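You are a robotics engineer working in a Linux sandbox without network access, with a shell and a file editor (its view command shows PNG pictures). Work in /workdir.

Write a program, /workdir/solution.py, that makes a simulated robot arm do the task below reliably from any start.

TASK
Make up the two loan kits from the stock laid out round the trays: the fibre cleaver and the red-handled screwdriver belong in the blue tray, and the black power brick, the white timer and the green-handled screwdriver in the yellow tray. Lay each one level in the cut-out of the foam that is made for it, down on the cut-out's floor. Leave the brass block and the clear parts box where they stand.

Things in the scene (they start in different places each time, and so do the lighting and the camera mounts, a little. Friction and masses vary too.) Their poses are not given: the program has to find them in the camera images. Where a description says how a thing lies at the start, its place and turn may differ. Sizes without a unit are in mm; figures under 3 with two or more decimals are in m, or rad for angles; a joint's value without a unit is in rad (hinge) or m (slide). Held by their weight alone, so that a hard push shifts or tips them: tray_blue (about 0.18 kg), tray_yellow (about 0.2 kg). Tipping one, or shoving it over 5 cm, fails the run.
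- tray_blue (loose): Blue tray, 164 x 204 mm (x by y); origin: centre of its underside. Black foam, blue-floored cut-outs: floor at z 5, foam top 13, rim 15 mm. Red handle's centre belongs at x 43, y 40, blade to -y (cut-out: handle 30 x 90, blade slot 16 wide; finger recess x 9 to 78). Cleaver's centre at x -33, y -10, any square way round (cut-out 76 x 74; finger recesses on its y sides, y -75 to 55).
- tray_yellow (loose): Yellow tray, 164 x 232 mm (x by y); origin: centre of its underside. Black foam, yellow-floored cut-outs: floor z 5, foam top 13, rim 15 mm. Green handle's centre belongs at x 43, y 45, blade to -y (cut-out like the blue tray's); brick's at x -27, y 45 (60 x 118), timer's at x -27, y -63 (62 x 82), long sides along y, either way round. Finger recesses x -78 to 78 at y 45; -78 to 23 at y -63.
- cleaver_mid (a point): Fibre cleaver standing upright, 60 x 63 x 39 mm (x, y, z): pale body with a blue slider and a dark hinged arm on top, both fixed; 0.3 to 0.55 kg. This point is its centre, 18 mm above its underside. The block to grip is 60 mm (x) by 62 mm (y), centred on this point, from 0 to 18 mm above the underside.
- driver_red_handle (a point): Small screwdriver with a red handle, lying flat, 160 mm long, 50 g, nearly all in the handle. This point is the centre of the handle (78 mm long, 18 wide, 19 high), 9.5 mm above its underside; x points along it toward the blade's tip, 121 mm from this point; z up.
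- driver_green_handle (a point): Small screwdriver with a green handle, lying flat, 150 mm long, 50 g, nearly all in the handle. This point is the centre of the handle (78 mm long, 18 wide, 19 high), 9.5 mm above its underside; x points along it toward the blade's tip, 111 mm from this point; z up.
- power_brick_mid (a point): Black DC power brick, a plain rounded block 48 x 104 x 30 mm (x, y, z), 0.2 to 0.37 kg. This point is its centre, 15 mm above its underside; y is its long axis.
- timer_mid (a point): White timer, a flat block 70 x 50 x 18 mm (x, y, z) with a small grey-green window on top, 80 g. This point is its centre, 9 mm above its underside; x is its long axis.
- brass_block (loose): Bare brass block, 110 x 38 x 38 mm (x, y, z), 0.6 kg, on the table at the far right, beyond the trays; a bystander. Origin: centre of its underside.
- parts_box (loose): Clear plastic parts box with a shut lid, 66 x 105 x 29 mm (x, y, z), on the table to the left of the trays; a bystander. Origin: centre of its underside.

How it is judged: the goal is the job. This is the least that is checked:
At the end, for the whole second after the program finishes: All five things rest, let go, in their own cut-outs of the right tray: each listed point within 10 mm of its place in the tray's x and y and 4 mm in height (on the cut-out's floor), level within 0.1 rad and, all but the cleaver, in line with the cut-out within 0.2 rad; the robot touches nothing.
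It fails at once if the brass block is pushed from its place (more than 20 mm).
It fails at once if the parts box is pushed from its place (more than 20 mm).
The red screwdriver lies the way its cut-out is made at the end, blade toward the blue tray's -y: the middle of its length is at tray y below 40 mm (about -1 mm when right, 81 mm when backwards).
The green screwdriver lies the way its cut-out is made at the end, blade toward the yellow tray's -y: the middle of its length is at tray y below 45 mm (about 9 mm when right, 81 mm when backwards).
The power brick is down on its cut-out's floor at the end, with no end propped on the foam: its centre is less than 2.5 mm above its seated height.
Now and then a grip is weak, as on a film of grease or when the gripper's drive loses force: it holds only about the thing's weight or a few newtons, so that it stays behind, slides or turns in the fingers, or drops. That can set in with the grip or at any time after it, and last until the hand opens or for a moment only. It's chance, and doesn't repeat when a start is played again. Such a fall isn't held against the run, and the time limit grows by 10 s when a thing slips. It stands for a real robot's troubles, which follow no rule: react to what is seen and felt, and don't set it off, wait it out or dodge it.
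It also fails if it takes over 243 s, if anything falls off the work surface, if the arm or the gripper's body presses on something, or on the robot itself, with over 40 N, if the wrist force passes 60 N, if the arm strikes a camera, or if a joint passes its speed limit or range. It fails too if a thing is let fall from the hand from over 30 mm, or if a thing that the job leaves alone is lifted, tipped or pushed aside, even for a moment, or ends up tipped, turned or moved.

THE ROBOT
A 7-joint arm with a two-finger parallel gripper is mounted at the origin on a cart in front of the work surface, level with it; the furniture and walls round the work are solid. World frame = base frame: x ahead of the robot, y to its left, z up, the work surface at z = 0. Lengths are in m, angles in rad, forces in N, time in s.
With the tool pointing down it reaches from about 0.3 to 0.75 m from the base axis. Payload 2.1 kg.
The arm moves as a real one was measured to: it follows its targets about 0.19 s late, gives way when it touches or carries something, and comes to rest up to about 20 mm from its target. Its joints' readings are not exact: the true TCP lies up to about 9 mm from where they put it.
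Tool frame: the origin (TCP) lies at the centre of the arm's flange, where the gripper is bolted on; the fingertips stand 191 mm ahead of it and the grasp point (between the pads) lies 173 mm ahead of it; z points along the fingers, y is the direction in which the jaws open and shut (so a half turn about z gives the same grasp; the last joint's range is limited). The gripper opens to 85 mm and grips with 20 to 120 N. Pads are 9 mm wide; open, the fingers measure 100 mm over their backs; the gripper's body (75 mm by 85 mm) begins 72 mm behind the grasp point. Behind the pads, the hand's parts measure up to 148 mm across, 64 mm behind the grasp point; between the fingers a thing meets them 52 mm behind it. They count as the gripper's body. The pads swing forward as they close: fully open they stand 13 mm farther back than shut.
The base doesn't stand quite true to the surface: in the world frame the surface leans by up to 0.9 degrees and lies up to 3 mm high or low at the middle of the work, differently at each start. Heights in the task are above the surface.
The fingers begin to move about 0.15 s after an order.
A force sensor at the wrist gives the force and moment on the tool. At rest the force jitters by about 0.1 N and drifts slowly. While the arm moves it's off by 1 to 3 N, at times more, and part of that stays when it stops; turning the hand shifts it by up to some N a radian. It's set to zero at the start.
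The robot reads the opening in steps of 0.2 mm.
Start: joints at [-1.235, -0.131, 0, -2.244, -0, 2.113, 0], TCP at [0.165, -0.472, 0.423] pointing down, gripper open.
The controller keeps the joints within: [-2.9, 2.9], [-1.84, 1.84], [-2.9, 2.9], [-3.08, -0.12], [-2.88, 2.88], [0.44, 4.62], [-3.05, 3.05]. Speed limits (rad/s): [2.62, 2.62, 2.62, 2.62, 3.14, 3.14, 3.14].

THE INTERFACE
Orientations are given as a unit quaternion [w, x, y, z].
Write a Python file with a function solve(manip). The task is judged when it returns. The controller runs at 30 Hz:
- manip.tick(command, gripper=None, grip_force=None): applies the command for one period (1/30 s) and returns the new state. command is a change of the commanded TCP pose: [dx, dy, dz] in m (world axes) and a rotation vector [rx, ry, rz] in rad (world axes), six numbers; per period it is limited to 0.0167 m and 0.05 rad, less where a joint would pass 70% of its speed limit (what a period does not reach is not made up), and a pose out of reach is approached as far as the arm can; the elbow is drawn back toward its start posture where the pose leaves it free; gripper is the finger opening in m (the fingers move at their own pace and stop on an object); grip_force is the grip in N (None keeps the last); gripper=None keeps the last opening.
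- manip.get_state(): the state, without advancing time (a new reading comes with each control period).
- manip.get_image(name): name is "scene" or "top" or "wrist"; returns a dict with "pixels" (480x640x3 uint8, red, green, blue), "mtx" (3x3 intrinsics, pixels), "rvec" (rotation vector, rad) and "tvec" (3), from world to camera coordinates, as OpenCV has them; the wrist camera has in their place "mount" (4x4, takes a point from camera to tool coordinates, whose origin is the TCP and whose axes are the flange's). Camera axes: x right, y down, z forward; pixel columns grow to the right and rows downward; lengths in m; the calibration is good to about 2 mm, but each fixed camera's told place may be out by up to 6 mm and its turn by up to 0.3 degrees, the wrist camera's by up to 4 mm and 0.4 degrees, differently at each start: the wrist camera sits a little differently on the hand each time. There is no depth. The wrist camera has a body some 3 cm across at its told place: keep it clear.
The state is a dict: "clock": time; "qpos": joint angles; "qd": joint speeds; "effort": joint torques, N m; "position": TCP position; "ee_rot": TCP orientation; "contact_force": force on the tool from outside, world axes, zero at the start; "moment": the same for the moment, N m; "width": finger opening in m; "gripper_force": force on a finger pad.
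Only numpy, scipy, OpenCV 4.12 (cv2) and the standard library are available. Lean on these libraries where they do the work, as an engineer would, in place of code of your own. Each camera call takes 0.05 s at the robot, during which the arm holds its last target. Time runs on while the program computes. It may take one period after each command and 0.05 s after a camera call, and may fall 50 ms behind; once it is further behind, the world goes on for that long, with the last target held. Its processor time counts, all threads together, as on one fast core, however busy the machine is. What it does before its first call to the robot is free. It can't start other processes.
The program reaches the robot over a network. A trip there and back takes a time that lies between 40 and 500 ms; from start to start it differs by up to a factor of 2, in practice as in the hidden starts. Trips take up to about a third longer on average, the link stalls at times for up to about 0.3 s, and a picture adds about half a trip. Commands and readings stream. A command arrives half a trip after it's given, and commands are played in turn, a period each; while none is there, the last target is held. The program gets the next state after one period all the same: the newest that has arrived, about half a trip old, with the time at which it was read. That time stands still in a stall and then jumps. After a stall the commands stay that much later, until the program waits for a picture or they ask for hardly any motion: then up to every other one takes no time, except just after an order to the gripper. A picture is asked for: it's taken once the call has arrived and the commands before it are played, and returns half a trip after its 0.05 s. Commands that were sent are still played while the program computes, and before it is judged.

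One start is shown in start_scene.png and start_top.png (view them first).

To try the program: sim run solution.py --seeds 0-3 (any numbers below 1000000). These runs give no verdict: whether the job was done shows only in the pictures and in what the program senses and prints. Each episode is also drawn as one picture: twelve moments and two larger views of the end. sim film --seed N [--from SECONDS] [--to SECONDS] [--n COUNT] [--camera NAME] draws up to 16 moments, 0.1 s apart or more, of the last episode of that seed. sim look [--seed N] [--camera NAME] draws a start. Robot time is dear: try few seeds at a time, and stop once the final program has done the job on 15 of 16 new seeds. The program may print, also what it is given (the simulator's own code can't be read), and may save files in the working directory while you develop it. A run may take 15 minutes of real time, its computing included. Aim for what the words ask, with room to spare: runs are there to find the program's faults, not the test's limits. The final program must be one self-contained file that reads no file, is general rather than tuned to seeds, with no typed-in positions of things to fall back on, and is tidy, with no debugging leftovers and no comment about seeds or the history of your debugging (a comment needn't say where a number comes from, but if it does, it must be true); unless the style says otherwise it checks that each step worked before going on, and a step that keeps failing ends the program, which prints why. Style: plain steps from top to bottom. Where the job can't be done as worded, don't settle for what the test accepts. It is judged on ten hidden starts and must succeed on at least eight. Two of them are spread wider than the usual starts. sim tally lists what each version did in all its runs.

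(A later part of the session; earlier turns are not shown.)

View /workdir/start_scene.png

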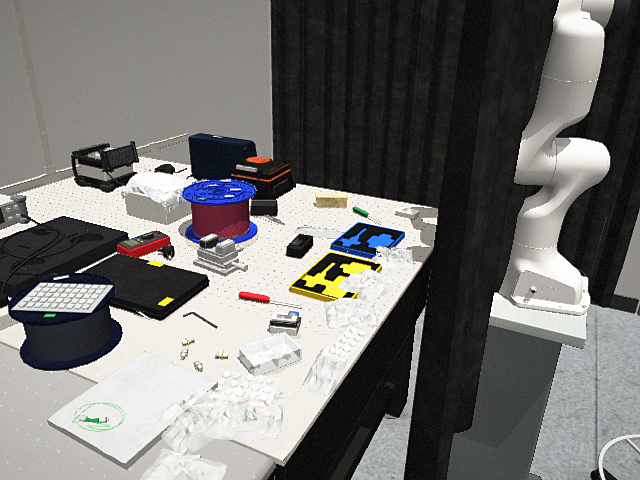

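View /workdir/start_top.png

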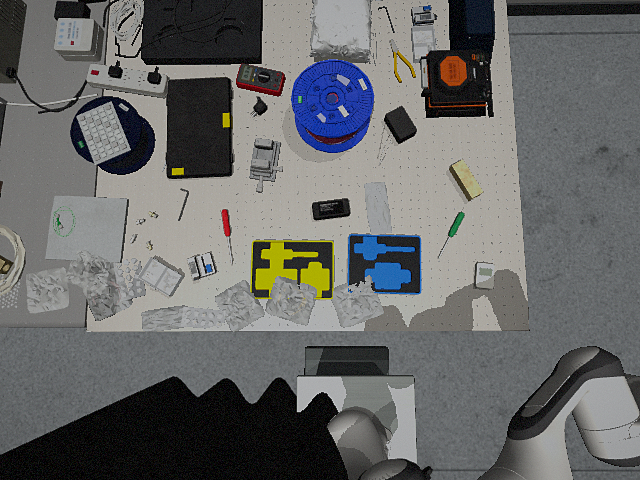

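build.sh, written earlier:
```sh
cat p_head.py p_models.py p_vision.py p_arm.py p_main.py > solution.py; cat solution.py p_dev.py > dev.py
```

```bash
cd /workdir && ls && cat build.sh && cat p_head.py p_models.py p_vision.py
```

```bash
cd /workdir && cat p_arm.py
```

```bash
cd /workdir && cat p_main.py; cat p_dev.py p_inj.py ed.py show.py
```

```text
b.png
b24.png
b9.png
build.sh
data
dev.py
drops.py
ed.py
idn.py
idn0.py
idn2.py
idn3.py
kin.py
m.png
m0.png
m1.png
m2.png
mont.py
out108.txt
out120.txt
out26.txt
out61.txt
p_arm.py
p_dev.py
p_head.py
p_inj.py
p_main.py
p_models.py
p_vision.py
pics
probe.py
probe2.py
replay.py
show.py
solution.py
start_scene.png
start_top.png
t1.py
t2.py
t3.py
t4.py
t5.py
t6.py
tools.py
tops
v.py
v2.py
cat p_head.py p_models.py p_vision.py p_arm.py p_main.py > solution.py; cat solution.py p_dev.py > dev.py
cat dev.py p_inj.py > drops.py
"""Make up the two loan kits: lay five things in the cut-outs of two trays.

The top camera says roughly where everything is. The wrist camera then measures each thing, and
later the thing in the hand together with its tray, by fitting a model of their edges.
Poses are 4x4 matrices in metres. A thing's origin is the centre of its underside.
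"""
from collections import deque
from dataclasses import dataclass

import cv2
import numpy as np
from numpy.lib.stride_tricks import sliding_window_view
from scipy.ndimage import map_coordinates
from scipy.optimize import least_squares
from scipy.spatial.transform import Rotation

cv2.setNumThreads(1)
MM = 0.001


class Failed(Exception):
    """A step keeps failing, so the job can't go on."""


# ---------------------------------------------------------------- geometry

def pose(position, yaw=0.0):
    c, s = np.cos(yaw), np.sin(yaw)
    x, y, z = position
    return np.array([[c, -s, 0, x], [s, c, 0, y], [0, 0, 1, z], [0, 0, 0, 1.0]])


def small_pose(six):
    """The pose given by a shift and a rotation vector."""
    result = pose(six[:3])
    result[:3, :3] = cv2.Rodrigues(np.array(six[3:], float))[0]
    return result


def apply(transform, points):
    return np.asarray(points) @ transform[:3, :3].T + transform[:3, 3]


def yaw_of(transform):
    return np.arctan2(transform[1, 0], transform[0, 0])


def tilt_of(transform):
    return np.arccos(min(1.0, abs(transform[2, 2])))


def wrap(angle, period=2 * np.pi):
    return (angle + period / 2) % period - period / 2


def unit(vectors):
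    return vectors / np.linalg.norm(vectors, axis=-1, keepdims=True)


def corners(x0, x1, y0, y1, z0, z1):
    return np.array([[x, y, z] for x in (x0, x1) for y in (y0, y1) for z in (z0, z1)])


def outside_by(points, x0, x1, y0, y1):
    """How far points lie outside a rectangle; negative inside it."""
    x, y = points[..., 0], points[..., 1]
    return np.max([x0 - x, x - x1, y0 - y, y - y1], axis=0)


# ---------------------------------------------------------------- edge models (sizes in mm)
# A model has a row for each point on an upright wall: x, y, the wall's outward normal (2), its
# bottom and top z, the radius it is rounded with, the image channel that shows it, and +1 or -1
# as that channel is higher or lower on the inner side. A marking is a wall of no height.

GREY, PALE, BLUE, YELLOW, RED, GREEN, GREENISH = range(7)


def wall(start, end, z, channel, sign=1, radius=0.0, step=4.0):
    """Points along a wall that has its inner side on the left."""
    start, end = np.array(start, float), np.array(end, float)
    count = max(1, round(np.linalg.norm(end - start) / step))
    dx, dy = unit(end - start)
    return np.array([[*(start + (end - start) * (i + 0.5) / count), dy, -dx, *z, radius, channel, sign]
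                     for i in range(count)])


def rectangle(x0, x1, y0, y1, z, channel, sign=1, corner=0.7, radius=0.0, step=4.0):
    """The four walls of a rectangle, less its corners."""
    c = corner
    sides = [((x0 + c, y0), (x1 - c, y0)), ((x1, y0 + c), (x1, y1 - c)),
             ((x1 - c, y1), (x0 + c, y1)), ((x0, y1 - c), (x0, y0 + c))]
    return np.vstack([wall(a, b, z, channel, sign, radius, step) for a, b in sides])


def hollow(edges):
    """The same walls facing the other way, round a hole."""
    return edges * [1, 1, -1, -1, 1, 1, 1, 1, 1]


def tray_edges(half_length, cutouts, channel):
    inner = (-78, 78, 4 - half_length, half_length - 4)
    foam = hollow(np.vstack([rectangle(*c[:4], (5, 13), channel, -1, c[4], step=6) for c in cutouts]))
    real = outside_by(foam, *inner) < -2
    for c in cutouts:
        real &= outside_by(foam + np.pad(foam[:, 2:4], ((0, 0), (0, 7))) * -1.5, *c[:4]) > 1
    rim = hollow(rectangle(*inner, (13, 15), channel, corner=8, step=10))
    on_foam = np.min([outside_by(rim, *c[:4]) for c in cutouts], axis=0) > 2
    outer = rectangle(-82, 82, -half_length, half_length, (0, 15), channel, corner=12, step=10)
    return np.vstack([foam[real], rim[on_foam], outer])


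def driver_edges(channel, tip):
    axis = (9.5, 9.5)
    profile = [(-33, 8.1), (-25, 8.8), (-10, 8.8), (0, 8.1), (10, 8.4), (22, 9.1), (30, 8.1), (38, 6.8)]
    sides = np.vstack([wall((-33, 0), (36, 0), axis, channel, step=4),
                       wall((36, 0), (-33, 0), axis, channel, step=4)])
    sides[:, 6] = np.interp(sides[:, 0], *zip(*profile))
    butt = wall((-34.3, 3), (-34.3, -3), axis, channel, radius=5, step=0.75)
    neck = wall((36.4, -3), (36.4, 3), axis, channel, radius=4, step=0.75)
    blade = [wall(a, b, axis, PALE, radius=2.3, step=7)
             for a, b in (((46, 0), (tip - 10, 0)), ((tip - 10, 0), (46, 0)))]
    return np.vstack([sides, butt, neck, *blade])


CLEAVER_BODY = rectangle(-29, 29, -30.8, 30.8, (0, 18), PALE, corner=5, step=5)
CLEAVER_EDGES = np.vstack([
    CLEAVER_BODY[CLEAVER_BODY[:, 1] < 0],
    rectangle(-24.4, 24.9, -8.4, -5.0, (18, 18), GREY, -1, step=3),  # slot
    rectangle(-18.6, 15, 11.5, 27.1, (38.5, 38.5), GREY, -1, step=3),  # label
    rectangle(-24.2, -3.1, -25.2, -12.1, (18, 26), BLUE, corner=2, step=2)])  # slider
BRICK_EDGES = np.vstack([
    rectangle(-48.7, 48.7, -20.1, 20.1, (3, 27), GREY, -1, corner=6, radius=3),
    rectangle(-35, 35, -17.9, 17.9, (30, 30), GREY, -1)])  # label
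TIMER_EDGES = np.vstack([
    rectangle(-33.5, 33.5, -23.6, 23.6, (1, 17), PALE, corner=6, radius=1),
    rectangle(0.6, 20.7, -17, 17, (18, 18), GREY, -1, step=3),  # window
    rectangle(0.6, 20.7, -17, 17, (18, 18), GREENISH, step=3)])

# The black pads of the open hand, in a frame whose x, y, z are the tool's z, x, y.
PAD_FRAME = np.array([[0, 1, 0, 0], [0, 0, 1, 0], [1, 0, 0, 0], [0, 0, 0, 1.0]])
PAD_EDGES = np.vstack([wall(a, b, (side * y, side * y), GREY, -1, step=step)
                       for side in (-1, 1)
                       for a, b, y, step in (((176, 4.5), (140, 4.5), 42.7, 3),
                                             ((140, -4.5), (176, -4.5), 43.7, 3),
                                             ((178, -3.5), (178, 3.5), 42.7, 0.7))])

# Cut-outs and finger recesses: x0, x1, y0, y1, corner radius.
BLUE_CUTOUTS = [(28, 58, -5, 85, 6), (35, 51, -87, 0, 6), (9, 90, 20, 60, 12),
                (-71, 5, -47, 27, 7), (-53, -13, -75, 55, 12)]
YELLOW_CUTOUTS = [(28, 58, 0, 90, 6), (35, 51, -72, 5, 6), (-90, 90, 25, 65, 12),
                  (-57, 3, -14, 104, 7), (-58, 4, -104, -22, 7), (-90, 23, -83, -43, 12)]


@dataclass(eq=False)
class Thing:
    name: str
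    edges: np.ndarray
    box: tuple  # x0, x1, y0, y1, z0, z1
    blob: tuple  # how the top camera spots it: channel, sign, size
    cutouts: list = None  # a tray's
    tray: "Thing" = None  # for stock: where it belongs,
    slot: tuple = None  # its x, y in that tray,
    turns: int = 2  # and how many ways round it fits there, counted from its x along the tray's -y
    pose: np.ndarray = None
    fell: bool = False  # it has left the hand unplanned, so it may lie any way
    felt_seated: bool = False  # it was felt to touch down on its cut-out's floor
    done: bool = False

    def corners(self, at=None):
        return apply(self.pose if at is None else at, corners(*self.box) * MM)

    def gap(self, points):
        """How far points lie from the thing's footprint."""
        return outside_by(apply(np.linalg.inv(self.pose), points) / MM, *self.box[:4]) * MM


def make_things():
    """The trays, the stock and the brass block."""
    blue = Thing("blue tray", tray_edges(102, BLUE_CUTOUTS, BLUE), (-82, 82, -102, 102, 0, 15),
                 (BLUE, 1, 170), BLUE_CUTOUTS)
    yellow = Thing("yellow tray", tray_edges(116, YELLOW_CUTOUTS, YELLOW), (-82, 82, -116, 116, 0, 15),
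                   (YELLOW, 1, 170), YELLOW_CUTOUTS)
    stock = [
        Thing("red screwdriver", driver_edges(RED, 121), (-39, 121, -9, 9, 0, 19), (RED, 1, 50),
              tray=blue, slot=(43, 40), turns=1),
        Thing("green screwdriver", driver_edges(GREEN, 111), (-39, 111, -9, 9, 0, 19), (GREEN, 1, 50),
              tray=yellow, slot=(43, 45), turns=1),
        Thing("power brick", BRICK_EDGES, (-52, 52, -24, 24, 0, 30), (GREY, -1, 60),
              tray=yellow, slot=(-27, 45)),
        Thing("cleaver", CLEAVER_EDGES, (-31, 31, -31, 31, 0, 39), (BLUE, 1, 16),
              tray=blue, slot=(-33, -10), turns=4),
        Thing("timer", TIMER_EDGES, (-35, 35, -25, 25, 0, 18), (GREENISH, 1, 20),
              tray=yellow, slot=(-27, -63))]
    block = Thing("brass block", rectangle(-55, 55, -19, 19, (0, 38), YELLOW), (-55, 55, -19, 19, 0, 38),
                  (YELLOW, 1, 60))
    return [blue, yellow], stock, block


# ---------------------------------------------------------------- vision

def outline(edges, eye):
    """The model's outline as seen from eye (in the model's frame): points, tangents, normals."""
    normals = np.pad(edges[:, 2:4], ((0, 0), (0, 1)))
    tangents = np.cross([0, 0, 1.0], normals)
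    points = edges[:, [0, 1, 5]] * MM
    facing = np.sum(normals * (eye - points), axis=1) > 0
    points[facing, 2] = edges[facing, 4] * MM
    outward = unit(np.cross(tangents, eye - points)) * np.sign(eye[2] - points[:, 2:])
    return points + outward * edges[:, 6:7] * MM, tangents, outward


class View:
    """A picture, the pose of the camera that took it, and the parts of it that are hidden."""

    def __init__(self, picture, camera):
        self.rgb = cv2.split(cv2.GaussianBlur(picture["pixels"].astype(np.float32), (0, 0), 0.7))
        self.mtx = picture["mtx"]
        self.camera = camera
        self.eye = camera[:3, 3]
        self.to_image = self.mtx @ np.linalg.inv(camera)[:3]
        self.hidden = np.zeros(self.rgb[0].shape, np.uint8)
        self.channels = {}

    def channel(self, kind):
        """Log brightness, log whiteness or the strength of a colour, so that an edge is
        about as strong in a shadow as outside it."""
        if kind not in self.channels:
            r, g, b = self.rgb
            if kind == GREY:
                image = np.log((r + g + b) / 3 + 12)
            elif kind == PALE:
                image = np.log(cv2.min(cv2.min(r, g), b) + 12)
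            elif kind == GREENISH:
                image = 4 * (2 * g - r - b) / (g + 60)
            else:
                high, low = {BLUE: (b, cv2.max(r, g)), YELLOW: (cv2.min(r, g), b),
                             RED: (r, cv2.max(g, b)), GREEN: (g, cv2.max(r, b))}[kind]
                image = 2 * np.maximum(high - low, 0) / (high + 40)
            self.channels[kind] = image
        return self.channels[kind]

    def project(self, points):
        image = points @ self.to_image[:, :3].T + self.to_image[:, 3]
        return image[..., :2] / image[..., 2:]

    def onto_plane(self, points, z):
        """Where the lines of sight through points meet the level plane at z."""
        rays = points - self.eye
        return self.eye + rays * (z - self.eye[2]) / rays[..., 2:]

    def hide(self, points):
        cv2.fillConvexPoly(self.hidden, cv2.convexHull(self.project(points).round().astype(np.int32)), 1)

    def flatten(self, image, origin, cell, shape, z, border=0):
        """The image laid on the level plane at z: row i, column j is origin + cell * (i, j)."""
        grid = np.array([[0, cell, origin[0]], [cell, 0, origin[1]], [0, 0, z], [0, 0, 1]])
        return cv2.warpPerspective(image, self.to_image @ grid, shape[::-1], borderValue=border,
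                                   flags=cv2.INTER_LINEAR | cv2.WARP_INVERSE_MAP)

    def search(self, edges, centre, reach, cell=1.5 * MM):
        """The level pose within reach of centre, at any yaw, that suits the picture best; its score."""
        z = centre[2] + np.median(edges[:, 5]) * MM
        radius = np.linalg.norm(edges[:, :2], axis=1).max() * MM
        margin, span = int((radius + 0.04) / cell), 2 * int(reach / cell) + 1
        shape = (span + 2 * margin,) * 2
        origin = np.array(centre[:2]) - cell * (shape[0] // 2)
        unseen = cv2.dilate(self.flatten(self.hidden, origin, cell, shape, z, 1), np.ones((3, 3))) > 0
        kinds, kind_index = np.unique(edges[:, 7].astype(int), return_inverse=True)
        bearings = np.arange(24) * np.pi / 12
        maps = np.empty((len(kinds), len(bearings), *shape), np.float32)
        for k, kind in enumerate(kinds):
            fine = self.flatten(self.channel(kind), origin - cell / 4, cell / 2, (2 * shape[0],) * 2, z)
            flat = cv2.resize(fine, shape, interpolation=cv2.INTER_AREA)
            slope, bearing = cv2.cartToPolar(cv2.Sobel(flat, -1, 0, 1) / 8, cv2.Sobel(flat, -1, 1, 0) / 8)
            for i, wanted in enumerate(bearings):
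                agree = np.maximum(np.cos(bearing - np.float32(wanted)), 0) ** 2
                maps[k, i] = np.where(unseen, 0.15, agree * agree * slope / (slope + 0.05))
        windows = sliding_window_view(maps, (span, span), axis=(2, 3))
        best_score, best = -1.0, None
        for yaw in np.arange(-np.pi, np.pi, np.clip(2 * cell / radius, 0.03, 0.07)):
            guess = pose(centre, yaw)
            points = outline(edges, apply(np.linalg.inv(guess), self.eye))[0]
            cells = (self.onto_plane(apply(guess, points), z) - centre)[:, :2] / cell
            rows, columns = np.clip(cells.round().astype(int) + margin, 0, 2 * margin).T
            uphill = np.arctan2(-edges[:, 3] * edges[:, 8], -edges[:, 2] * edges[:, 8]) + yaw
            scores = windows[kind_index, (uphill * 12 / np.pi).round().astype(int) % 24, rows, columns].mean(0)
            if scores.max() > best_score:
                shift = (np.array(np.unravel_index(scores.argmax(), scores.shape)) - span // 2) * cell
                best_score, best = scores.max(), pose(centre + np.r_[shift, 0], yaw)
        return best, best_score

    def match(self, edges, guess, reach):
        """Look across each point of the outline for its edge, up to reach pixels either way."""
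        points, tangents, outward = outline(edges, apply(np.linalg.inv(guess), self.eye))
        pixels = self.project(apply(guess, points))
        along = unit(self.project(apply(guess, points + tangents * MM)) - pixels)
        across = along[:, ::-1] * [1, -1]
        across *= np.sign(np.sum(across * (self.project(apply(guess, points + outward * MM)) - pixels), 1))[:, None]
        offsets = np.arange(-reach - 1.5, reach + 1.6, 0.5)
        lines = (pixels[:, None] + offsets[:, None] * across[:, None])[..., ::-1].transpose(2, 0, 1)
        seen = ~map_coordinates(self.hidden, lines, order=0, cval=1).any(axis=1)
        profiles = np.zeros(lines.shape[1:])
        for kind in np.unique(edges[:, 7]).astype(int):
            rows = edges[:, 7] == kind
            for side in (-1, 0, 1):
                beside = lines[:, rows] + side * along[rows, ::-1].T[:, :, None]
                profiles[rows] += map_coordinates(self.channel(kind), beside, order=1) / 3
        steps = (profiles[:, :-4] - profiles[:, 4:]) * edges[:, 8:9]
        before, middle, after = steps[:, :-2], steps[:, 1:-1], steps[:, 2:]
        peaks = (middle >= before) & (middle > after) & (middle > 0.06)
        places = offsets[3:-3] + 0.25 * (after - before) / np.maximum(2 * middle - before - after, 1e-6)
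        merit = peaks * middle / (np.abs(middle) + 0.1) / (1 + 0.5 * (offsets[3:-3] / reach) ** 2)
        pick = np.arange(len(edges)), merit.argmax(axis=1)
        found = seen & peaks[pick]
        return points, across, pixels + across * places[pick][:, None], found, seen

    def fit(self, edges, guess, prior, spread, reaches=(6, 3, 2)):
        """Refine a pose on the picture's edges, held to prior within spread (3 shifts, 3 turns in
        the model's frame). Also returns the share of the visible outline that was found."""
        def misses(candidate):
            return np.sum(across * (self.project(apply(candidate, points)) - targets), axis=1)

        def residuals(step):
            six = start + step * spread
            miss = misses(prior @ small_pose(six))[found] / (0.25 * reach)
            return np.r_[np.sign(miss) * np.sqrt(np.log1p(miss ** 2)), six / spread]

        spread = np.array(spread)
        offset = np.linalg.inv(prior) @ guess
        start = np.r_[offset[:3, 3], Rotation.from_matrix(offset[:3, :3]).as_rotvec()]
        for reach in reaches:
            points, across, targets, found, seen = self.match(edges, guess, reach)
            start = start + spread * least_squares(residuals, np.zeros(6), ftol=1e-3, max_nfev=15).x
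            guess = prior @ small_pose(start)
        return guess, np.sum(found & (np.abs(misses(guess)) < 1.2)) / max(seen.sum(), len(edges) / 4)


def calibrate_mount(picture):
    """Correct the wrist camera's told mount until the open pads are where the picture has them."""
    view = View(picture, picture["mount"])
    shifts = np.array([-3, 0, 3]) * MM
    fits = [view.fit(PAD_EDGES, pose([x, y, 0]) @ PAD_FRAME, PAD_FRAME, [0.003] * 3 + [0.002] * 3)
            for x in shifts for y in shifts]
    pads, support = max(fits, key=lambda fit: fit[1])
    if support < 0.6:
        return None
    return PAD_FRAME @ np.linalg.inv(pads) @ picture["mount"]


def spot(view, thing, others):
    """Look for a thing all over the work area, clear of the others: its pose and a score."""
    cell, origin, shape = 2 * MM, np.array([0.26, -0.62]), (275, 650)
    kind, sign, size = thing.blob
    flat = sign * view.flatten(view.channel(kind), origin, cell, shape, thing.box[5] * MM)
    taken = np.zeros(shape, np.uint8)
    for other in others:
        cells = (view.onto_plane(other.corners(), thing.box[5] * MM)[:, :2] - origin) / cell
        cv2.fillConvexPoly(taken, cv2.convexHull(cells[:, ::-1].astype(np.int32)), 1)
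    if kind == GREENISH:  # a faint tint counts only on pale surfaces
        high, low = np.max(view.rgb, axis=0), np.min(view.rgb, axis=0)
        strong = (low < 0.75 * high) | (high < 0.45 * np.median(high))
        taken |= view.flatten(strong.astype(np.uint8), origin, cell, shape, thing.box[5] * MM)
    flat = np.where(cv2.dilate(taken, np.ones((7, 7))), 0, flat - np.median(flat))
    n = int(size * MM / cell)
    middle, surround = (cv2.blur(flat, (k, k), borderType=cv2.BORDER_CONSTANT) for k in (n, 2 * n))
    blobs = middle - surround
    if thing.tray:  # stock lies within the arm's reach
        blobs[np.hypot(*(np.indices(shape) * cell + origin[:, None, None])) > 0.79] = -9.0
    best = None, 0.0
    for rank in range(6):
        column, row = cv2.minMaxLoc(blobs)[3]
        cv2.circle(blobs, (column, row), max(n, 12), -9.0, -1)
        centre = np.r_[origin + cell * np.array([row, column]), 0]
        found, score = view.search(thing.edges, centre, 0.09 if thing.cutouts else 0.036, cell)
        best = max(best, (found, score - 0.02 * rank), key=lambda candidate: candidate[1])
        if score > (0.4 if thing.cutouts else 0.55):
            break
    return best
```

```text
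# ---------------------------------------------------------------- the arm

FINGERTIPS = pose([0, 0, 0.191])  # of the shut hand, in the tool's frame
OPEN = 0.085
GRIP_FORCE = 60
# Modified Denavit-Hartenberg parameters a, d, alpha.
LINKS = [(0, 0.333, 0), (0, 0, -np.pi / 2), (0, 0.316, np.pi / 2), (0.0825, 0, np.pi / 2),
         (-0.0825, 0.384, -np.pi / 2), (0, 0, np.pi / 2), (0.088, 0.107, np.pi / 2)]
# A model of how the arm gives way: springs on its joints and on its flange, and joint friction
# in N m, set below the measured values so that making up for it doesn't overshoot.
JOINT_SPRINGS = np.diag([40, 30, 50, 25, 35, 25, 10])
FLANGE_SPRINGS = np.diag([400, 400, 400, 15, 15, 15])
FRICTION = np.array([0.15, 0.4, 0.15, 0.3, 0.45, 0.5, 0.38])


class Slipped(Exception):
    """The fingers have lost the thing."""


def swing(width):
    """How far the fingertips stand behind their shut place at this opening."""
    return 0.0568 - np.sqrt(0.0571 ** 2 - (width / 2 - 0.006) ** 2)


def jacobians(joints):
    """The Jacobians of the flange and of the fingertips."""
    frame, frames = np.eye(4), []
    for (a, d, alpha), angle in zip(LINKS, joints):
        frame = frame @ small_pose([a, 0, 0, alpha, 0, 0]) @ pose([0, 0, d], angle)
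        frames.append(frame)
    axes, origins = np.array(frames)[:, :3, 2], np.array(frames)[:, :3, 3]
    return [np.vstack([np.cross(axes, end[:3, 3] - origins).T, axes.T]) for end in (frame, frame @ FINGERTIPS)]


def tool_pose(aim):
    """An aim is the fingertips' x, y, z, the tilts about x and y from straight down, and the yaw."""
    return (small_pose([*aim[:5], 0]) @ pose([0, 0, 0], aim[5]) @ np.diag([1.0, -1, -1, 1])
            @ np.linalg.inv(FINGERTIPS))


def aim_of(tool, near_yaw):
    yaw = near_yaw + wrap(yaw_of(tool) - near_yaw)
    return np.r_[(tool @ FINGERTIPS)[:3, 3], tool[1, 2], -tool[0, 2], yaw]


class Arm:
    """Moves the fingertips to an aim, making up for joint friction and for what it last fell short."""

    def __init__(self, manip):
        self.manip = manip
        self.state = manip.get_state()
        self.commanded = self.tool()
        self.aim = aim_of(self.commanded, 0.0)
        self.trim = np.zeros(6)
        self.goal = self.aim.copy()
        self.directions = np.zeros(7)
        self.forces = deque([self.state["contact_force"]], maxlen=5)
        self.opening = OPEN
        self.held_width = None
        self.mount = None

    def tool(self):
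        result = pose(self.state["position"])
        result[:3, :3] = Rotation.from_quat(self.state["ee_rot"], scalar_first=True).as_matrix()
        return result

    def where(self):
        return aim_of(self.tool(), self.aim[5])

    def force(self):
        return np.mean(self.forces, axis=0)

    def tick(self):
        flange, tips = jacobians(self.state["qpos"])
        goal = self.aim + self.trim
        joint_step = np.linalg.pinv(tips) @ (goal - self.goal)
        self.directions = np.clip(self.directions + np.clip(joint_step / 0.002, -0.4, 0.4), -1, 1)
        self.goal = goal
        lead = np.linalg.solve(JOINT_SPRINGS + flange.T @ FLANGE_SPRINGS @ flange, FRICTION * self.directions)
        wanted = tool_pose(goal + tips @ lead)
        shift = wanted[:3, 3] - self.commanded[:3, 3]
        turn = Rotation.from_matrix(wanted[:3, :3] @ self.commanded[:3, :3].T).as_rotvec()
        command = np.r_[shift, turn] / max(1, np.linalg.norm(shift) / 0.014, np.linalg.norm(turn) / 0.047)
        self.commanded[:3, 3] += command[:3]
        self.commanded[:3, :3] = small_pose(command)[:3, :3] @ self.commanded[:3, :3]
        self.state = self.manip.tick(command, self.opening, GRIP_FORCE)
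        self.forces.append(self.state["contact_force"])
        if self.held_width and self.state["width"] < self.held_width - 0.008:
            self.held_width = None
            raise Slipped

    def wait(self, seconds):
        end = self.state["clock"] + seconds
        while self.state["clock"] < end:
            self.tick()

    def settle(self):
        """Wait until the last command has had time to show in the readings and the arm is still."""
        self.wait(0.6)
        for _ in range(15):
            before = self.where()
            self.wait(0.12)
            if np.all(np.abs(self.where() - before) < [0.4 * MM] * 3 + [0.002] * 3):
                break

    def move(self, aim, speed=0.22, correct=False, stop_force=None):
        """Go to an aim in a straight line and come to rest; returns what is left of the way.
        With correct, the present shortfall is made up too. A push from below of stop_force ends it."""
        start, trim, start_force = self.aim, self.trim, self.force()
        way = np.array(aim) - start
        shortfall = np.clip(start - self.where(), [-0.015] * 3 + [-0.05] * 3, [0.015] * 3 + [0.05] * 3) * correct
        ticks = int(30 * max(0.45, np.linalg.norm(way[:3]) / speed, np.linalg.norm(way[3:]) / 0.88,
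                             np.sqrt(np.linalg.norm(way[:3]) / 0.08)))
        for t in np.arange(1, ticks + 1) / ticks:
            share = t * t * (3 - 2 * t)
            self.aim, self.trim = start + share * way, trim + share * shortfall
            self.tick()
            if stop_force and self.force()[2] - start_force[2] > stop_force:
                break
        self.settle()
        return aim - self.where()

    def line_up(self, aim, tolerance):
        """Come to an aim from above, and keep correcting while it is missed sideways or in yaw.
        Each correction sinks a little, so that the joints go on turning the same way."""
        left = self.move(aim, correct=True, stop_force=10)
        for sink in (2, 4, 6):
            if np.linalg.norm(left[:2]) < tolerance[0] and abs(left[5]) < tolerance[1]:
                break
            left = self.move(aim - [0, 0, sink * MM, 0, 0, 0], correct=True)

    def rise(self, z):
        self.move(np.r_[self.aim[:2], z, self.aim[3:]], speed=0.12)

    def grip(self, opening):
        """Order an opening and wait for the fingers to stop; returns the opening they stop at."""
        self.opening = opening
        self.wait(0.75)
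        for _ in range(10):
            before = self.state["width"]
            self.wait(0.12)
            if abs(self.state["width"] - before) < 0.5 * MM:
                break
        return self.state["width"]

    def look(self):
        """A wrist picture, with the hand's own parts hidden."""
        picture = self.manip.get_image("wrist")
        self.tick()
        tool, half = self.tool(), self.state["width"] / 2
        view = View(picture, tool @ self.mount)
        tip = FINGERTIPS[2, 3] - swing(2 * half)
        for side in (-1, 1):
            finger = corners(-0.006, 0.006, side * half, side * (half + 0.010), tip - 0.05, tip)
            knuckle = corners(-0.015, 0.015, side * (half + 0.001), side * (half + 0.025), tip - 0.08, tip - 0.042)
            view.hide(apply(tool, finger))
            view.hide(apply(tool, np.vstack([knuckle, corners(-0.02, 0.02, side * 0.009, side * 0.07, 0.07, 0.075)])))
        view.hidden[450:] = 1
        return view
```

```text
# ---------------------------------------------------------------- the job

HOVER = 0.08  # the fingertips' height over the surface for looking and for moving empty
FLOOR, RIM = 0.005, 0.015  # heights in a tray
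FINGER_ROOM = 0.009  # between each pad and the thing when the hand is open round it
ATTEMPTS = 5


class Job:
    def __init__(self, manip):
        self.manip = manip
        self.trays, self.stock, self.block = make_things()
        self.arm = Arm(manip)
        self.plane = np.zeros(3)

    # ---- what is where

    def others(self, item):
        return [t for t in (*self.trays, *self.stock, self.block) if t is not item and t.pose is not None]

    def surface(self, point):
        return self.plane @ [point[0], point[1], 1]

    def on_surface(self, rough, height=0.0):
        """A rough pose, laid level with the surface at a height over it."""
        x, y = rough[:2, 3]
        slope = small_pose([x, y, self.surface((x, y)) + height, self.plane[1], -self.plane[0], 0])
        return slope @ pose([0, 0, 0], yaw_of(rough))

    def tray_under(self, point, margin=0.0):
        return next((tray for tray in self.trays if tray.gap(point) < margin), None)

    def slot_pose(self, item, turn):
        x, y = item.slot
        return item.tray.pose @ pose([x * MM, y * MM, FLOOR], -np.pi / 2 + turn * 2 * np.pi / item.turns)

    def top_view(self):
        picture = self.manip.get_image("top")
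        return View(picture, np.linalg.inv(small_pose(np.r_[np.ravel(picture["tvec"]), np.ravel(picture["rvec"])])))

    def calibrate_camera(self):
        for _ in range(3):
            self.arm.grip(OPEN)
            self.arm.mount = calibrate_mount(self.manip.get_image("wrist"))
            if self.arm.mount is not None:
                return
            self.arm.move(self.arm.aim + [0.1, 0.04, 0, 0, 0, 0])
        raise Failed("the wrist camera doesn't show the finger pads")

    def find_everything(self):
        for _ in range(3):
            view = self.top_view()
            for thing in (*self.trays, self.block, *self.stock):
                if thing.pose is None:
                    found, score = spot(view, thing, self.others(thing))
                    thing.pose = found if score > 0.3 else None
            missing = [thing.name for thing in (*self.trays, *self.stock) if thing.pose is None]
            if not missing:
                return
        raise Failed("the top camera doesn't show the " + " or the ".join(missing))

    def survey_trays(self):
        """Measure both trays from close by, and with them the height and lean of the surface."""
        for tray in sorted(self.trays, key=lambda t: t.pose[1, 3]):
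            x, y = tray.pose[:2, 3]
            for height in (0.12, 0.15, 0.18):
                self.arm.move([x + 0.04, y, height, 0, 0, 0])
                view = self.arm.look()
                rough, _ = view.search(tray.edges, np.array([x, y, 0]), 0.04)
                found, support = view.fit(tray.edges, rough, rough, [0.01, 0.01, 0.01, 0.01, 0.01, 0.05], (8, 4, 2))
                if support > 0.3:
                    tray.pose = found
                    break
            else:
                raise Failed(f"the wrist camera can't make out the {tray.name}")
        feet = np.vstack([apply(tray.pose, corners(-0.03, 0.03, -0.03, 0.03, 0, 0)) for tray in self.trays])
        self.plane = np.linalg.lstsq(np.c_[feet[:, :2], np.ones(len(feet))], feet[:, 2], rcond=None)[0]

    def measure_tray(self, view, tray):
        """Update a tray's pose; it may have been shoved."""
        spread = [0.003, 0.003, 0.002, 0.004, 0.004, 0.01]
        found, support = view.fit(tray.edges, tray.pose, tray.pose, spread, (8, 4, 2))
        if support < 0.7:
            rough = self.on_surface(view.search(tray.edges, tray.pose[:3, 3], 0.05)[0])
            moved, moved_support = view.fit(tray.edges, rough, rough, spread)
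            if moved_support > support + 0.15:
                found, support = moved, moved_support
        if support > 0.2:
            tray.pose = found

    def measure_item(self, view, item, wide):
        """The item's pose if it shows near where it is thought to be, else None."""
        height = FLOOR if self.tray_under(item.pose[:3, 3]) else 0.0
        rough, _ = view.search(item.edges, self.on_surface(item.pose, height)[:3, 3], 0.12 if wide else 0.033)
        height = FLOOR if self.tray_under(rough[:3, 3]) else 0.0
        flat = self.on_surface(rough, height)
        found, support = view.fit(item.edges, flat, flat, [0.01, 0.01, 0.001, 0.003, 0.003, 0.1])
        if height or item.fell:
            # It may be propped on something. A screwdriver's outline hardly shows its tilt.
            tilt = 0.01 if item.turns == 1 else 0.1
            for prop in (0.004, 0.009):
                prior = flat.copy()
                prior[:3, 3] = view.onto_plane(flat[:3, 3], flat[2, 3] + prop)
                propped, share = view.fit(item.edges, prior, prior, [0.01, 0.01, 0.004, tilt, tilt, 0.1], (9, 6, 4, 3, 2))
                if share > support + 0.07 and propped[2, 3] > flat[2, 3]:
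                    found, support = propped, share
        return found if support > (0.55 if wide or item.felt_seated else 0.35) else None

    # ---- choosing a grip

    @staticmethod
    def grip_width(item):
        return (item.box[3] - item.box[2]) * MM

    def finger_points(self, item, yaw):
        """The patches of the surface that the fingers sweep as they close on the item."""
        half = self.grip_width(item) / 2
        points = [[x, side * y, 0] for x in (-0.006, 0.006) for side in (-1, 1)
                  for y in (half + 0.003, half + FINGER_ROOM, half + FINGER_ROOM + 0.008)]
        return apply(pose(item.pose[:3, 3], yaw), points)

    def crowding(self, item, yaw):
        """0 if the fingers have room beside the item at this yaw, 1 or more if they would touch something."""
        beside = [t for t in self.others(item) if t is not self.tray_under(item.pose[:3, 3])]
        gap = min(t.gap(self.finger_points(item, yaw)).min() for t in beside)
        return max(0.0, 1 - gap / 0.012)

    def choose_yaws(self, item):
        """The hand's yaw for taking the item and for laying it down."""
        x, y = item.pose[:2, 3]
        tray = item.tray.pose
        bearings = np.array([np.arctan2(y, x), np.arctan2(tray[1, 3], tray[0, 3])])
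        beside_parts_box = y > max(t.pose[1, 3] for t in self.trays) + 0.15
        options = []
        for take in yaw_of(item.pose) + np.linspace(0, 2 * np.pi, max(item.turns, 2), endpoint=False):
            for turn in range(item.turns):
                slot = self.slot_pose(item, turn)
                lay = take + yaw_of(slot) - yaw_of(item.pose)
                last_joint = wrap(np.array([take, lay]) - bearings)
                jaws_along_tray_y = abs(np.cos(lay - yaw_of(tray))) > 0.7
                if jaws_along_tray_y != (item.turns == 4):
                    continue
                yaws = bearings + last_joint
                camera_off_tray = (tray[:2, 3] - slot[:2, 3]) @ [np.cos(lay), np.sin(lay)] > 0
                cost = (0.2 * (abs(last_joint[0]) + abs(yaws[0] - self.arm.aim[5]) + abs(yaws[1] - yaws[0]))
                        + camera_off_tray * (2 if item.turns == 1 else 0.3)
                        + 40 * max(0.0, np.abs(last_joint).max() - 2.6)
                        + 4 * self.crowding(item, take) + 2 * beside_parts_box * abs(np.cos(take)))
                options.append((cost, *yaws))
        return min(options)[1:]

    # ---- the steps for one item

    def sight(self, item, wide):
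        """Hover over the item and measure it and any tray under it. Returns whether it was seen."""
        arm, point = self.arm, item.pose[:3, 3]
        yaw = arm.aim[5] if wide or item.felt_seated else self.choose_yaws(item)[0]
        hover = np.array([*point[:2], self.surface(point) + HOVER, 0, 0, yaw])
        if wide:
            arm.opening = OPEN
            hover[:3] += [0.04 * np.cos(yaw), 0.04 * np.sin(yaw), 0.05]
        if np.any(np.abs(hover - arm.aim) > [0.02, 0.02, 0.02, 0.05, 0.05, 0.05]):
            arm.move(hover)
        view = arm.look()
        for tray in self.trays:
            if tray.gap(point) < (0.03 if item.fell else 0):
                self.measure_tray(view, tray)
        found = self.measure_item(view, item, wide)
        if found is not None:
            item.pose = found
        return found is not None

    def locate(self, item):
        """Look for the item from close by, then more widely. Returns whether it was measured."""
        if not item.fell and self.sight(item, wide=False):
            return True
        if item.felt_seated:
            return False
        if not self.sight(item, wide=True):
            self.look_from_top(item)
        return self.sight(item, wide=False)

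    def look_from_top(self, item):
        """Take the arm out of the top camera's way and look for a lost item."""
        self.arm.rise(0.2)
        self.arm.move([0.25, -0.47, 0.23, 0, 0, -1.0])
        view = self.top_view()
        found, score = max((spot(view, item, others) for others in (self.others(item), [])), key=lambda f: f[1])
        if score > 0.3:
            item.pose, item.fell = found, True
        self.arm.move([*item.pose[:2, 3], 0.2, 0, 0, self.choose_yaws(item)[0]])

    def is_seated(self, item):
        """Whether the item lies level with its outline inside its cut-out, 6 mm larger all round."""
        offset = min((np.linalg.inv(self.slot_pose(item, turn)) @ item.pose for turn in range(item.turns)),
                     key=lambda o: abs(yaw_of(o)))
        shift = np.abs(item.corners(offset) - item.corners(np.eye(4)))[::2, :2].max()
        return shift < (0.008 if item.felt_seated else 0.006) and offset[2, 3] < 0.005 and tilt_of(offset) < 0.09

    def take(self, item, yaw):
        """Grip the item. Returns its pose in the tool's frame, or None if the fingers miss it."""
        arm, width = self.arm, self.grip_width(item)
        x, y, underside = item.pose[:3, 3]
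        tips = underside + 0.004
        for tray in self.trays:
            points = apply(np.linalg.inv(tray.pose), self.finger_points(item, yaw)) / MM
            in_cutout = np.min([outside_by(points, *c[:4]) for c in tray.cutouts], axis=0) < 0
            if np.any((outside_by(points, *tray.box[:4]) < 0) & ~in_cutout):
                tips = np.clip(tray.pose[2, 3] + RIM + MM, tips, underside + min(0.4 * item.box[5], 11) * MM)
        arm.opening = min(OPEN, width + 2 * FINGER_ROOM)
        arm.line_up(np.array([x, y, underside + item.box[5] * MM + 0.01, 0, 0, yaw]), (0.005, 0.05))
        grasp = np.array([x, y, tips - swing(width), 0, 0, yaw])
        left = arm.move(grasp, speed=0.04, correct=True, stop_force=8)
        if np.any(np.abs(left[:3]) > [0.004, 0.004, 0.003]) and left[2] > -0.008:
            left = arm.move(grasp, correct=True)
        if left[2] < -0.008:
            return None
        closed = arm.grip(0.0)
        if not width - 0.007 < closed < width + 0.005:
            return None
        arm.held_width = closed
        # The jaws centre the item and turn it square to themselves.
        grip = np.linalg.inv(arm.tool()) @ item.pose
        axis = grip[:3, np.abs(grip[1, :2]).argmax()]
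        grip[:3, :3] = Rotation.align_vectors([0, np.sign(axis[1]), 0], axis)[0].as_matrix() @ grip[:3, :3]
        grip[1, 3] = 0
        return grip

    def carrying_height(self, item, goal):
        """A height for the item's underside that clears the parts box and everything near its way."""
        way = np.linspace(item.pose[:3, 3], goal, 25)
        radius = np.hypot(item.box[1], item.box[3]) * MM + 0.015
        tops = [t.box[5] * MM + FLOOR for t in self.others(item) if t.gap(way).min() < radius]
        return max(0.03, *tops) + 0.018

    def measure_grip(self, view, item, grip):
        """The item's pose in the tool's frame as the picture has it, or None if it is badly askew."""
        tool = self.arm.tool()
        found, support = max((view.fit(item.edges, tool @ grip @ pose([0, 0, 0], yaw), tool @ grip,
                                       [0.002, 0.002, 0.0015, 0.01, 0.01, 0.03], (8, 4, 2)) for yaw in (0, -0.03, 0.03)),
                             key=lambda fit: fit[1])
        if support < 0.7:
            # It may have slid or turned between the pads. A screwdriver's outline hardly shows a turn.
            pitches, tilt = ([0], 0.01) if item.turns == 1 else ([0, -0.25, 0.25], 0.08)
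            pads = pose([0, 0, 0.18])
            for slide in (0.004, 0.008, 0.012):
                for pitch in pitches:
                    prior = tool @ pads @ small_pose([0, 0, slide, 0, pitch, 0]) @ np.linalg.inv(pads) @ grip
                    slid, share = view.fit(item.edges, prior, prior, [0.003] * 3 + [tilt, tilt, 0.03], (10, 6, 3, 2))
                    if share > support + 0.1:
                        found, support = slid, share
        return np.linalg.inv(tool) @ found if support > 0.4 else None

    def press_down(self, aim):
        """Lower the held item to an aim and on until it rests on something; returns the height left over."""
        free = self.arm.force()[2]
        for extra in (0.005, 0.011, 0.017):
            self.arm.move(aim - [0, 0, extra, 0, 0, 0], speed=0.025, correct=extra == 0.005, stop_force=12)
            if self.arm.force()[2] - free > 2.5:
                break
        return self.arm.where()[2] - aim[2]

    def lay(self, item, grip, yaw):
        """Carry the held item to its cut-out and set it on the floor. Returns whether it was felt to arrive."""
        arm, tray = self.arm, item.tray
        turn = min(range(item.turns),
                   key=lambda k: abs(wrap(yaw_of(self.slot_pose(item, k) @ np.linalg.inv(grip)) - yaw)))
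        aim = aim_of(self.slot_pose(item, turn) @ np.linalg.inv(grip), yaw)
        lift = self.carrying_height(item, aim[:3]) - FLOOR
        home = arm.aim.copy()
        arm.rise(max(home[2] + lift + FLOOR - (item.pose[2, 3] - self.surface(home)), home[2] + 0.03))
        # The camera needs the middle of the tray on its own side of the fingers.
        ahead = np.array([np.cos(yaw), np.sin(yaw)])
        lookout = ahead * max(0.0, (tray.pose[:2, 3] - aim[:2]) @ ahead + 0.04)
        for retry in (False, True):
            if retry:
                arm.rise(aim[2] + lift)
            arm.move(aim + [*lookout, lift, 0, 0, 0], speed=0.18, correct=True)
            view = arm.look()
            seen = self.measure_grip(view, item, grip)
            if seen is None:
                arm.move(home + [0, 0, lift + FLOOR, 0, 0, 0], speed=0.15)
                arm.move(home, speed=0.03, stop_force=4)
                return False
            grip = seen
            view.hide(item.corners(arm.tool() @ grip))
            self.measure_tray(view, tray)
            aim = aim_of(self.slot_pose(item, turn) @ np.linalg.inv(grip), yaw)
            if np.linalg.norm(lookout) > 0.02:
                arm.move(aim + [0, 0, lift, 0, 0, 0])
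            arm.line_up(aim + [0, 0, 0.022, 0, 0, 0], (0.003, 0.02))
            if self.press_down(aim) < 0.0045:
                return True
        return False

    def let_go(self, item):
        self.arm.held_width = None
        self.arm.grip(min(OPEN, self.grip_width(item) + 2 * FINGER_ROOM))

    def transfer(self, item):
        """One attempt at taking a located item to its cut-out. Ends with the hand empty and clear."""
        arm = self.arm
        take_yaw, lay_yaw = self.choose_yaws(item)
        if abs(take_yaw - arm.aim[5]) > 0.3:
            arm.move(np.r_[arm.aim[:5], take_yaw])
        item.felt_seated = False
        grip = self.take(item, take_yaw)
        if grip is None:
            print(f"{item.name}: the grip failed")
        else:
            try:
                item.felt_seated = self.lay(item, grip, lay_yaw)
            except Slipped:
                print(f"{item.name}: slipped out of the hand")
            item.pose = arm.tool() @ grip
        item.fell = not item.felt_seated
        self.let_go(item)
        arm.rise(self.surface(arm.aim) + HOVER)

    def put_in_place(self, item):
        for attempts_left in range(ATTEMPTS, -1, -1):
            seen = self.locate(item)
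            if seen and item.fell:
                for other in self.stock:  # whatever it fell against is checked again
                    other.done &= other.gap(item.corners()).min() > 0.02
            if self.is_seated(item) if seen else item.felt_seated:
                print(f"{item.name}: seated" + ("" if seen else " by feel; too covered to be seen"))
                return
            if seen and attempts_left:
                self.transfer(item)
        raise Failed(f"the {item.name} " + ("won't go into its cut-out" if seen else "can't be found"))


def solve(manip):
    job = Job(manip)
    try:
        job.find_everything()
        job.calibrate_camera()
        job.survey_trays()
        while waiting := [item for item in job.stock if not item.done]:
            item = min(waiting, key=lambda i: round(job.crowding(i, job.choose_yaws(i)[0]), 1))
            job.put_in_place(item)
            item.done = True
        print("both kits are made up")
    except Failed as reason:
        print("stopped:", reason)

# ======== development harness
import pickle,os,traceback,time
np.set_printoptions(precision=1,suppress=True,linewidth=200)
_L=[];_V=[];_J=[None]
def _clk(): return _J[0].arm.state['clock'] if _J[0] else 0
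def _p(*a): _L.append('%6.1f '%_clk()+' '.join(str(x) for x in a))
_print=print
def print(*a): _p('>>',*a);_print('%.1f'%_clk(),*a)
def _wrap(cls,name,after):
    f=getattr(cls,name)
    def g(self,*a,**k):
        r=f(self,*a,**k);after(self,r,*a,**k);return r
    setattr(cls,name,g)
def _vi(s,r,pic,cam): s.px=pic['pixels'];s.id=len(_V);_V.append(dict(pic=pic,cam=cam,fits=[],view=s,t=_clk()))
_wrap(View,'__init__',_vi)
def _name(e):
    j=_J[0];return next((t.name for t in (*j.trays,*j.stock,j.block) if t.edges is e),'pads')
def _fit(s,r,e,g,prior,*a,**k):
    d=np.linalg.inv(prior)@r[0];_V[s.id]['fits'].append((_name(e),r[0],r[1],prior,s.hidden.copy()));
    if _name(e)!='pads': _p('  fit v%d'%s.id,_name(e),'sup %.2f'%r[1],r[0][:3,3]*1e3,'d',d[:3,3]*1e3,cv2.Rodrigues(d[:3,:3])[0].ravel()*1e3)
_wrap(View,'fit',_fit)
_wrap(View,'search',lambda s,r,e,*a,**k: s.id and _p('  search',_name(e),'%.2f'%r[1]))
_wrap(Arm,'move',lambda s,r,aim,**k:_p('move',np.array(aim)[:3]*1e3,'%.2f'%aim[5],'C' if k.get('correct') else ' ','left',r*1e3,'F',s.force(),'w %.1f g %.0f'%(s.state['width']*1e3,s.state['gripper_force'])))
_wrap(Arm,'grip',lambda s,r,o:_p('grip',o,'%.1f'%(r*1e3),'g %.0f'%s.state['gripper_force'],'off',(s.aim-s.where())*1e3,'F',s.force()))
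_wrap(Job,'press_down',lambda s,r,*a:_p('PRESS above %.1f'%(r*1e3)))
_wrap(Job,'survey_trays',lambda s,r:_p('plane',s.plane*1e3))
def _seat(s,r,item):
    o=min((np.linalg.inv(s.slot_pose(item,k))@item.pose for k in range(item.turns)),key=lambda o:abs(yaw_of(o)))
    if np.linalg.norm(o[:2,3])<.04:
        _p('SEAT',item.name,r,o[:3,3]*1e3,cv2.Rodrigues(o[:3,:3])[0].ravel()*1e3);_print('      ',_L[-1])
_wrap(Job,'is_seated',_seat)
_wrap(Job,'__init__',lambda s,r,m:_J.__setitem__(0,s))
_T=[]
_wrap(Arm,'tick',lambda s,r:_T.append((s.aim.copy(),s.goal.copy(),s.state)))
_solve=solve
def solve(m):
    try: _solve(m)
    except Exception: _print(traceback.format_exc())
    finally:
        for v in _V: v.pop('view')
        n=len([f for f in os.listdir('data') if f.startswith('run') and f.endswith('.log')]);key='%d'%(_V[0]['pic']['pixels'].sum()%10000)
        fn='data/run%03d_%s'%(n,key);open(fn+'.log','w').write('\n'.join(_L)+'\n');pickle.dump((_V,_T),open(fn+'.pkl','wb'));_print(fn)

# ======== forced drops: (item, distance from its slot at which the fingers loosen, ticks loose)
_PLANS=[[('red screwdriver',.09,8),('power brick',.07,8),('cleaver',.004,8)],
        [('green screwdriver',.03,8),('timer',.10,8),('cleaver',.13,8)],
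        [('timer',.035,8),('power brick',.17,8),('red screwdriver',.004,8)],
        [('cleaver',.05,8),('power brick',.03,8),('green screwdriver',.16,8)]]
_cur=[None];_pl=[None];_n=[0]
_lay=Job.lay
def _l(s,item,*a): _cur[0]=item;return _lay(s,item,*a)
Job.lay=_l
_tk=Arm.tick
def _t(s):
    if _pl[0] is None:
        k=int(_V[0]['pic']['pixels'].sum()%4) if _V else 0
        k=len([f for f in os.listdir('data') if f.startswith('inj')]);open('data/inj%d_%d'%(k,_V[0]['pic']['pixels'].sum()),'w').close()
        _pl[0]=list(_PLANS[k%4]);_print('plan',_pl[0])
    it=_cur[0]
    if s.held_width and it and not _n[0]:
        for p in _pl[0]:
            if p[0]==it.name and s.aim[2]>.04 and np.linalg.norm(_J[0].slot_pose(it,0)[:2,3]-s.aim[:2])<max(p[1],.007):
                _pl[0].remove(p);_n[0]=p[2];s.opening=s.held_width+.007;_p('INJECT',p)
    elif _n[0]:
        _n[0]-=1
        if not _n[0]: s.opening=0.0
    _tk(s)
Arm.tick=_t
def sub(f,*pairs):
    s=open(f).read()
    for a,b in pairs:
        assert s.count(a)==1,(s.count(a),a)
        s=s.replace(a,b)
    open(f,'w').write(s)
def between(f,a,b,new):
    s=open(f).read();i=s.index(a);j=s.index(b,i);open(f,'w').write(s[:i]+new+s[j:])
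exec(open('solution.py').read());exec(open('tools.py').read())
import sys,glob
V,T=pickle.load(open(glob.glob('data/run%03d*.pkl'%int(sys.argv[1]))[0],'rb'))
tr,st,b=make_things();E={t.name:t.edges for t in tr+st}
ims=[]
for i in map(int,sys.argv[2:]):
    d=V[i];v=View(d['pic'],d['cam']);v.px=d['pic']['pixels'];img=None;best={}
    for f in d['fits']:
        if f[0] in E and (f[0] not in best or f[2]>best[f[0]][2]+.1): best[f[0]]=f
    for n,f in best.items():
        v.hidden=f[4];img,_=draw(v,E[n],f[1],img,S=1.5)
    if img is None: img=cv2.resize(v.px[...,::-1],None,fx=1.5,fy=1.5)
    cv2.putText(img,'%d t=%.1f'%(i,d['t']),(5,25),0,.8,(0,0,255),2);ims.append(img)
cv2.imwrite('m.png',grid(ims,2))
```

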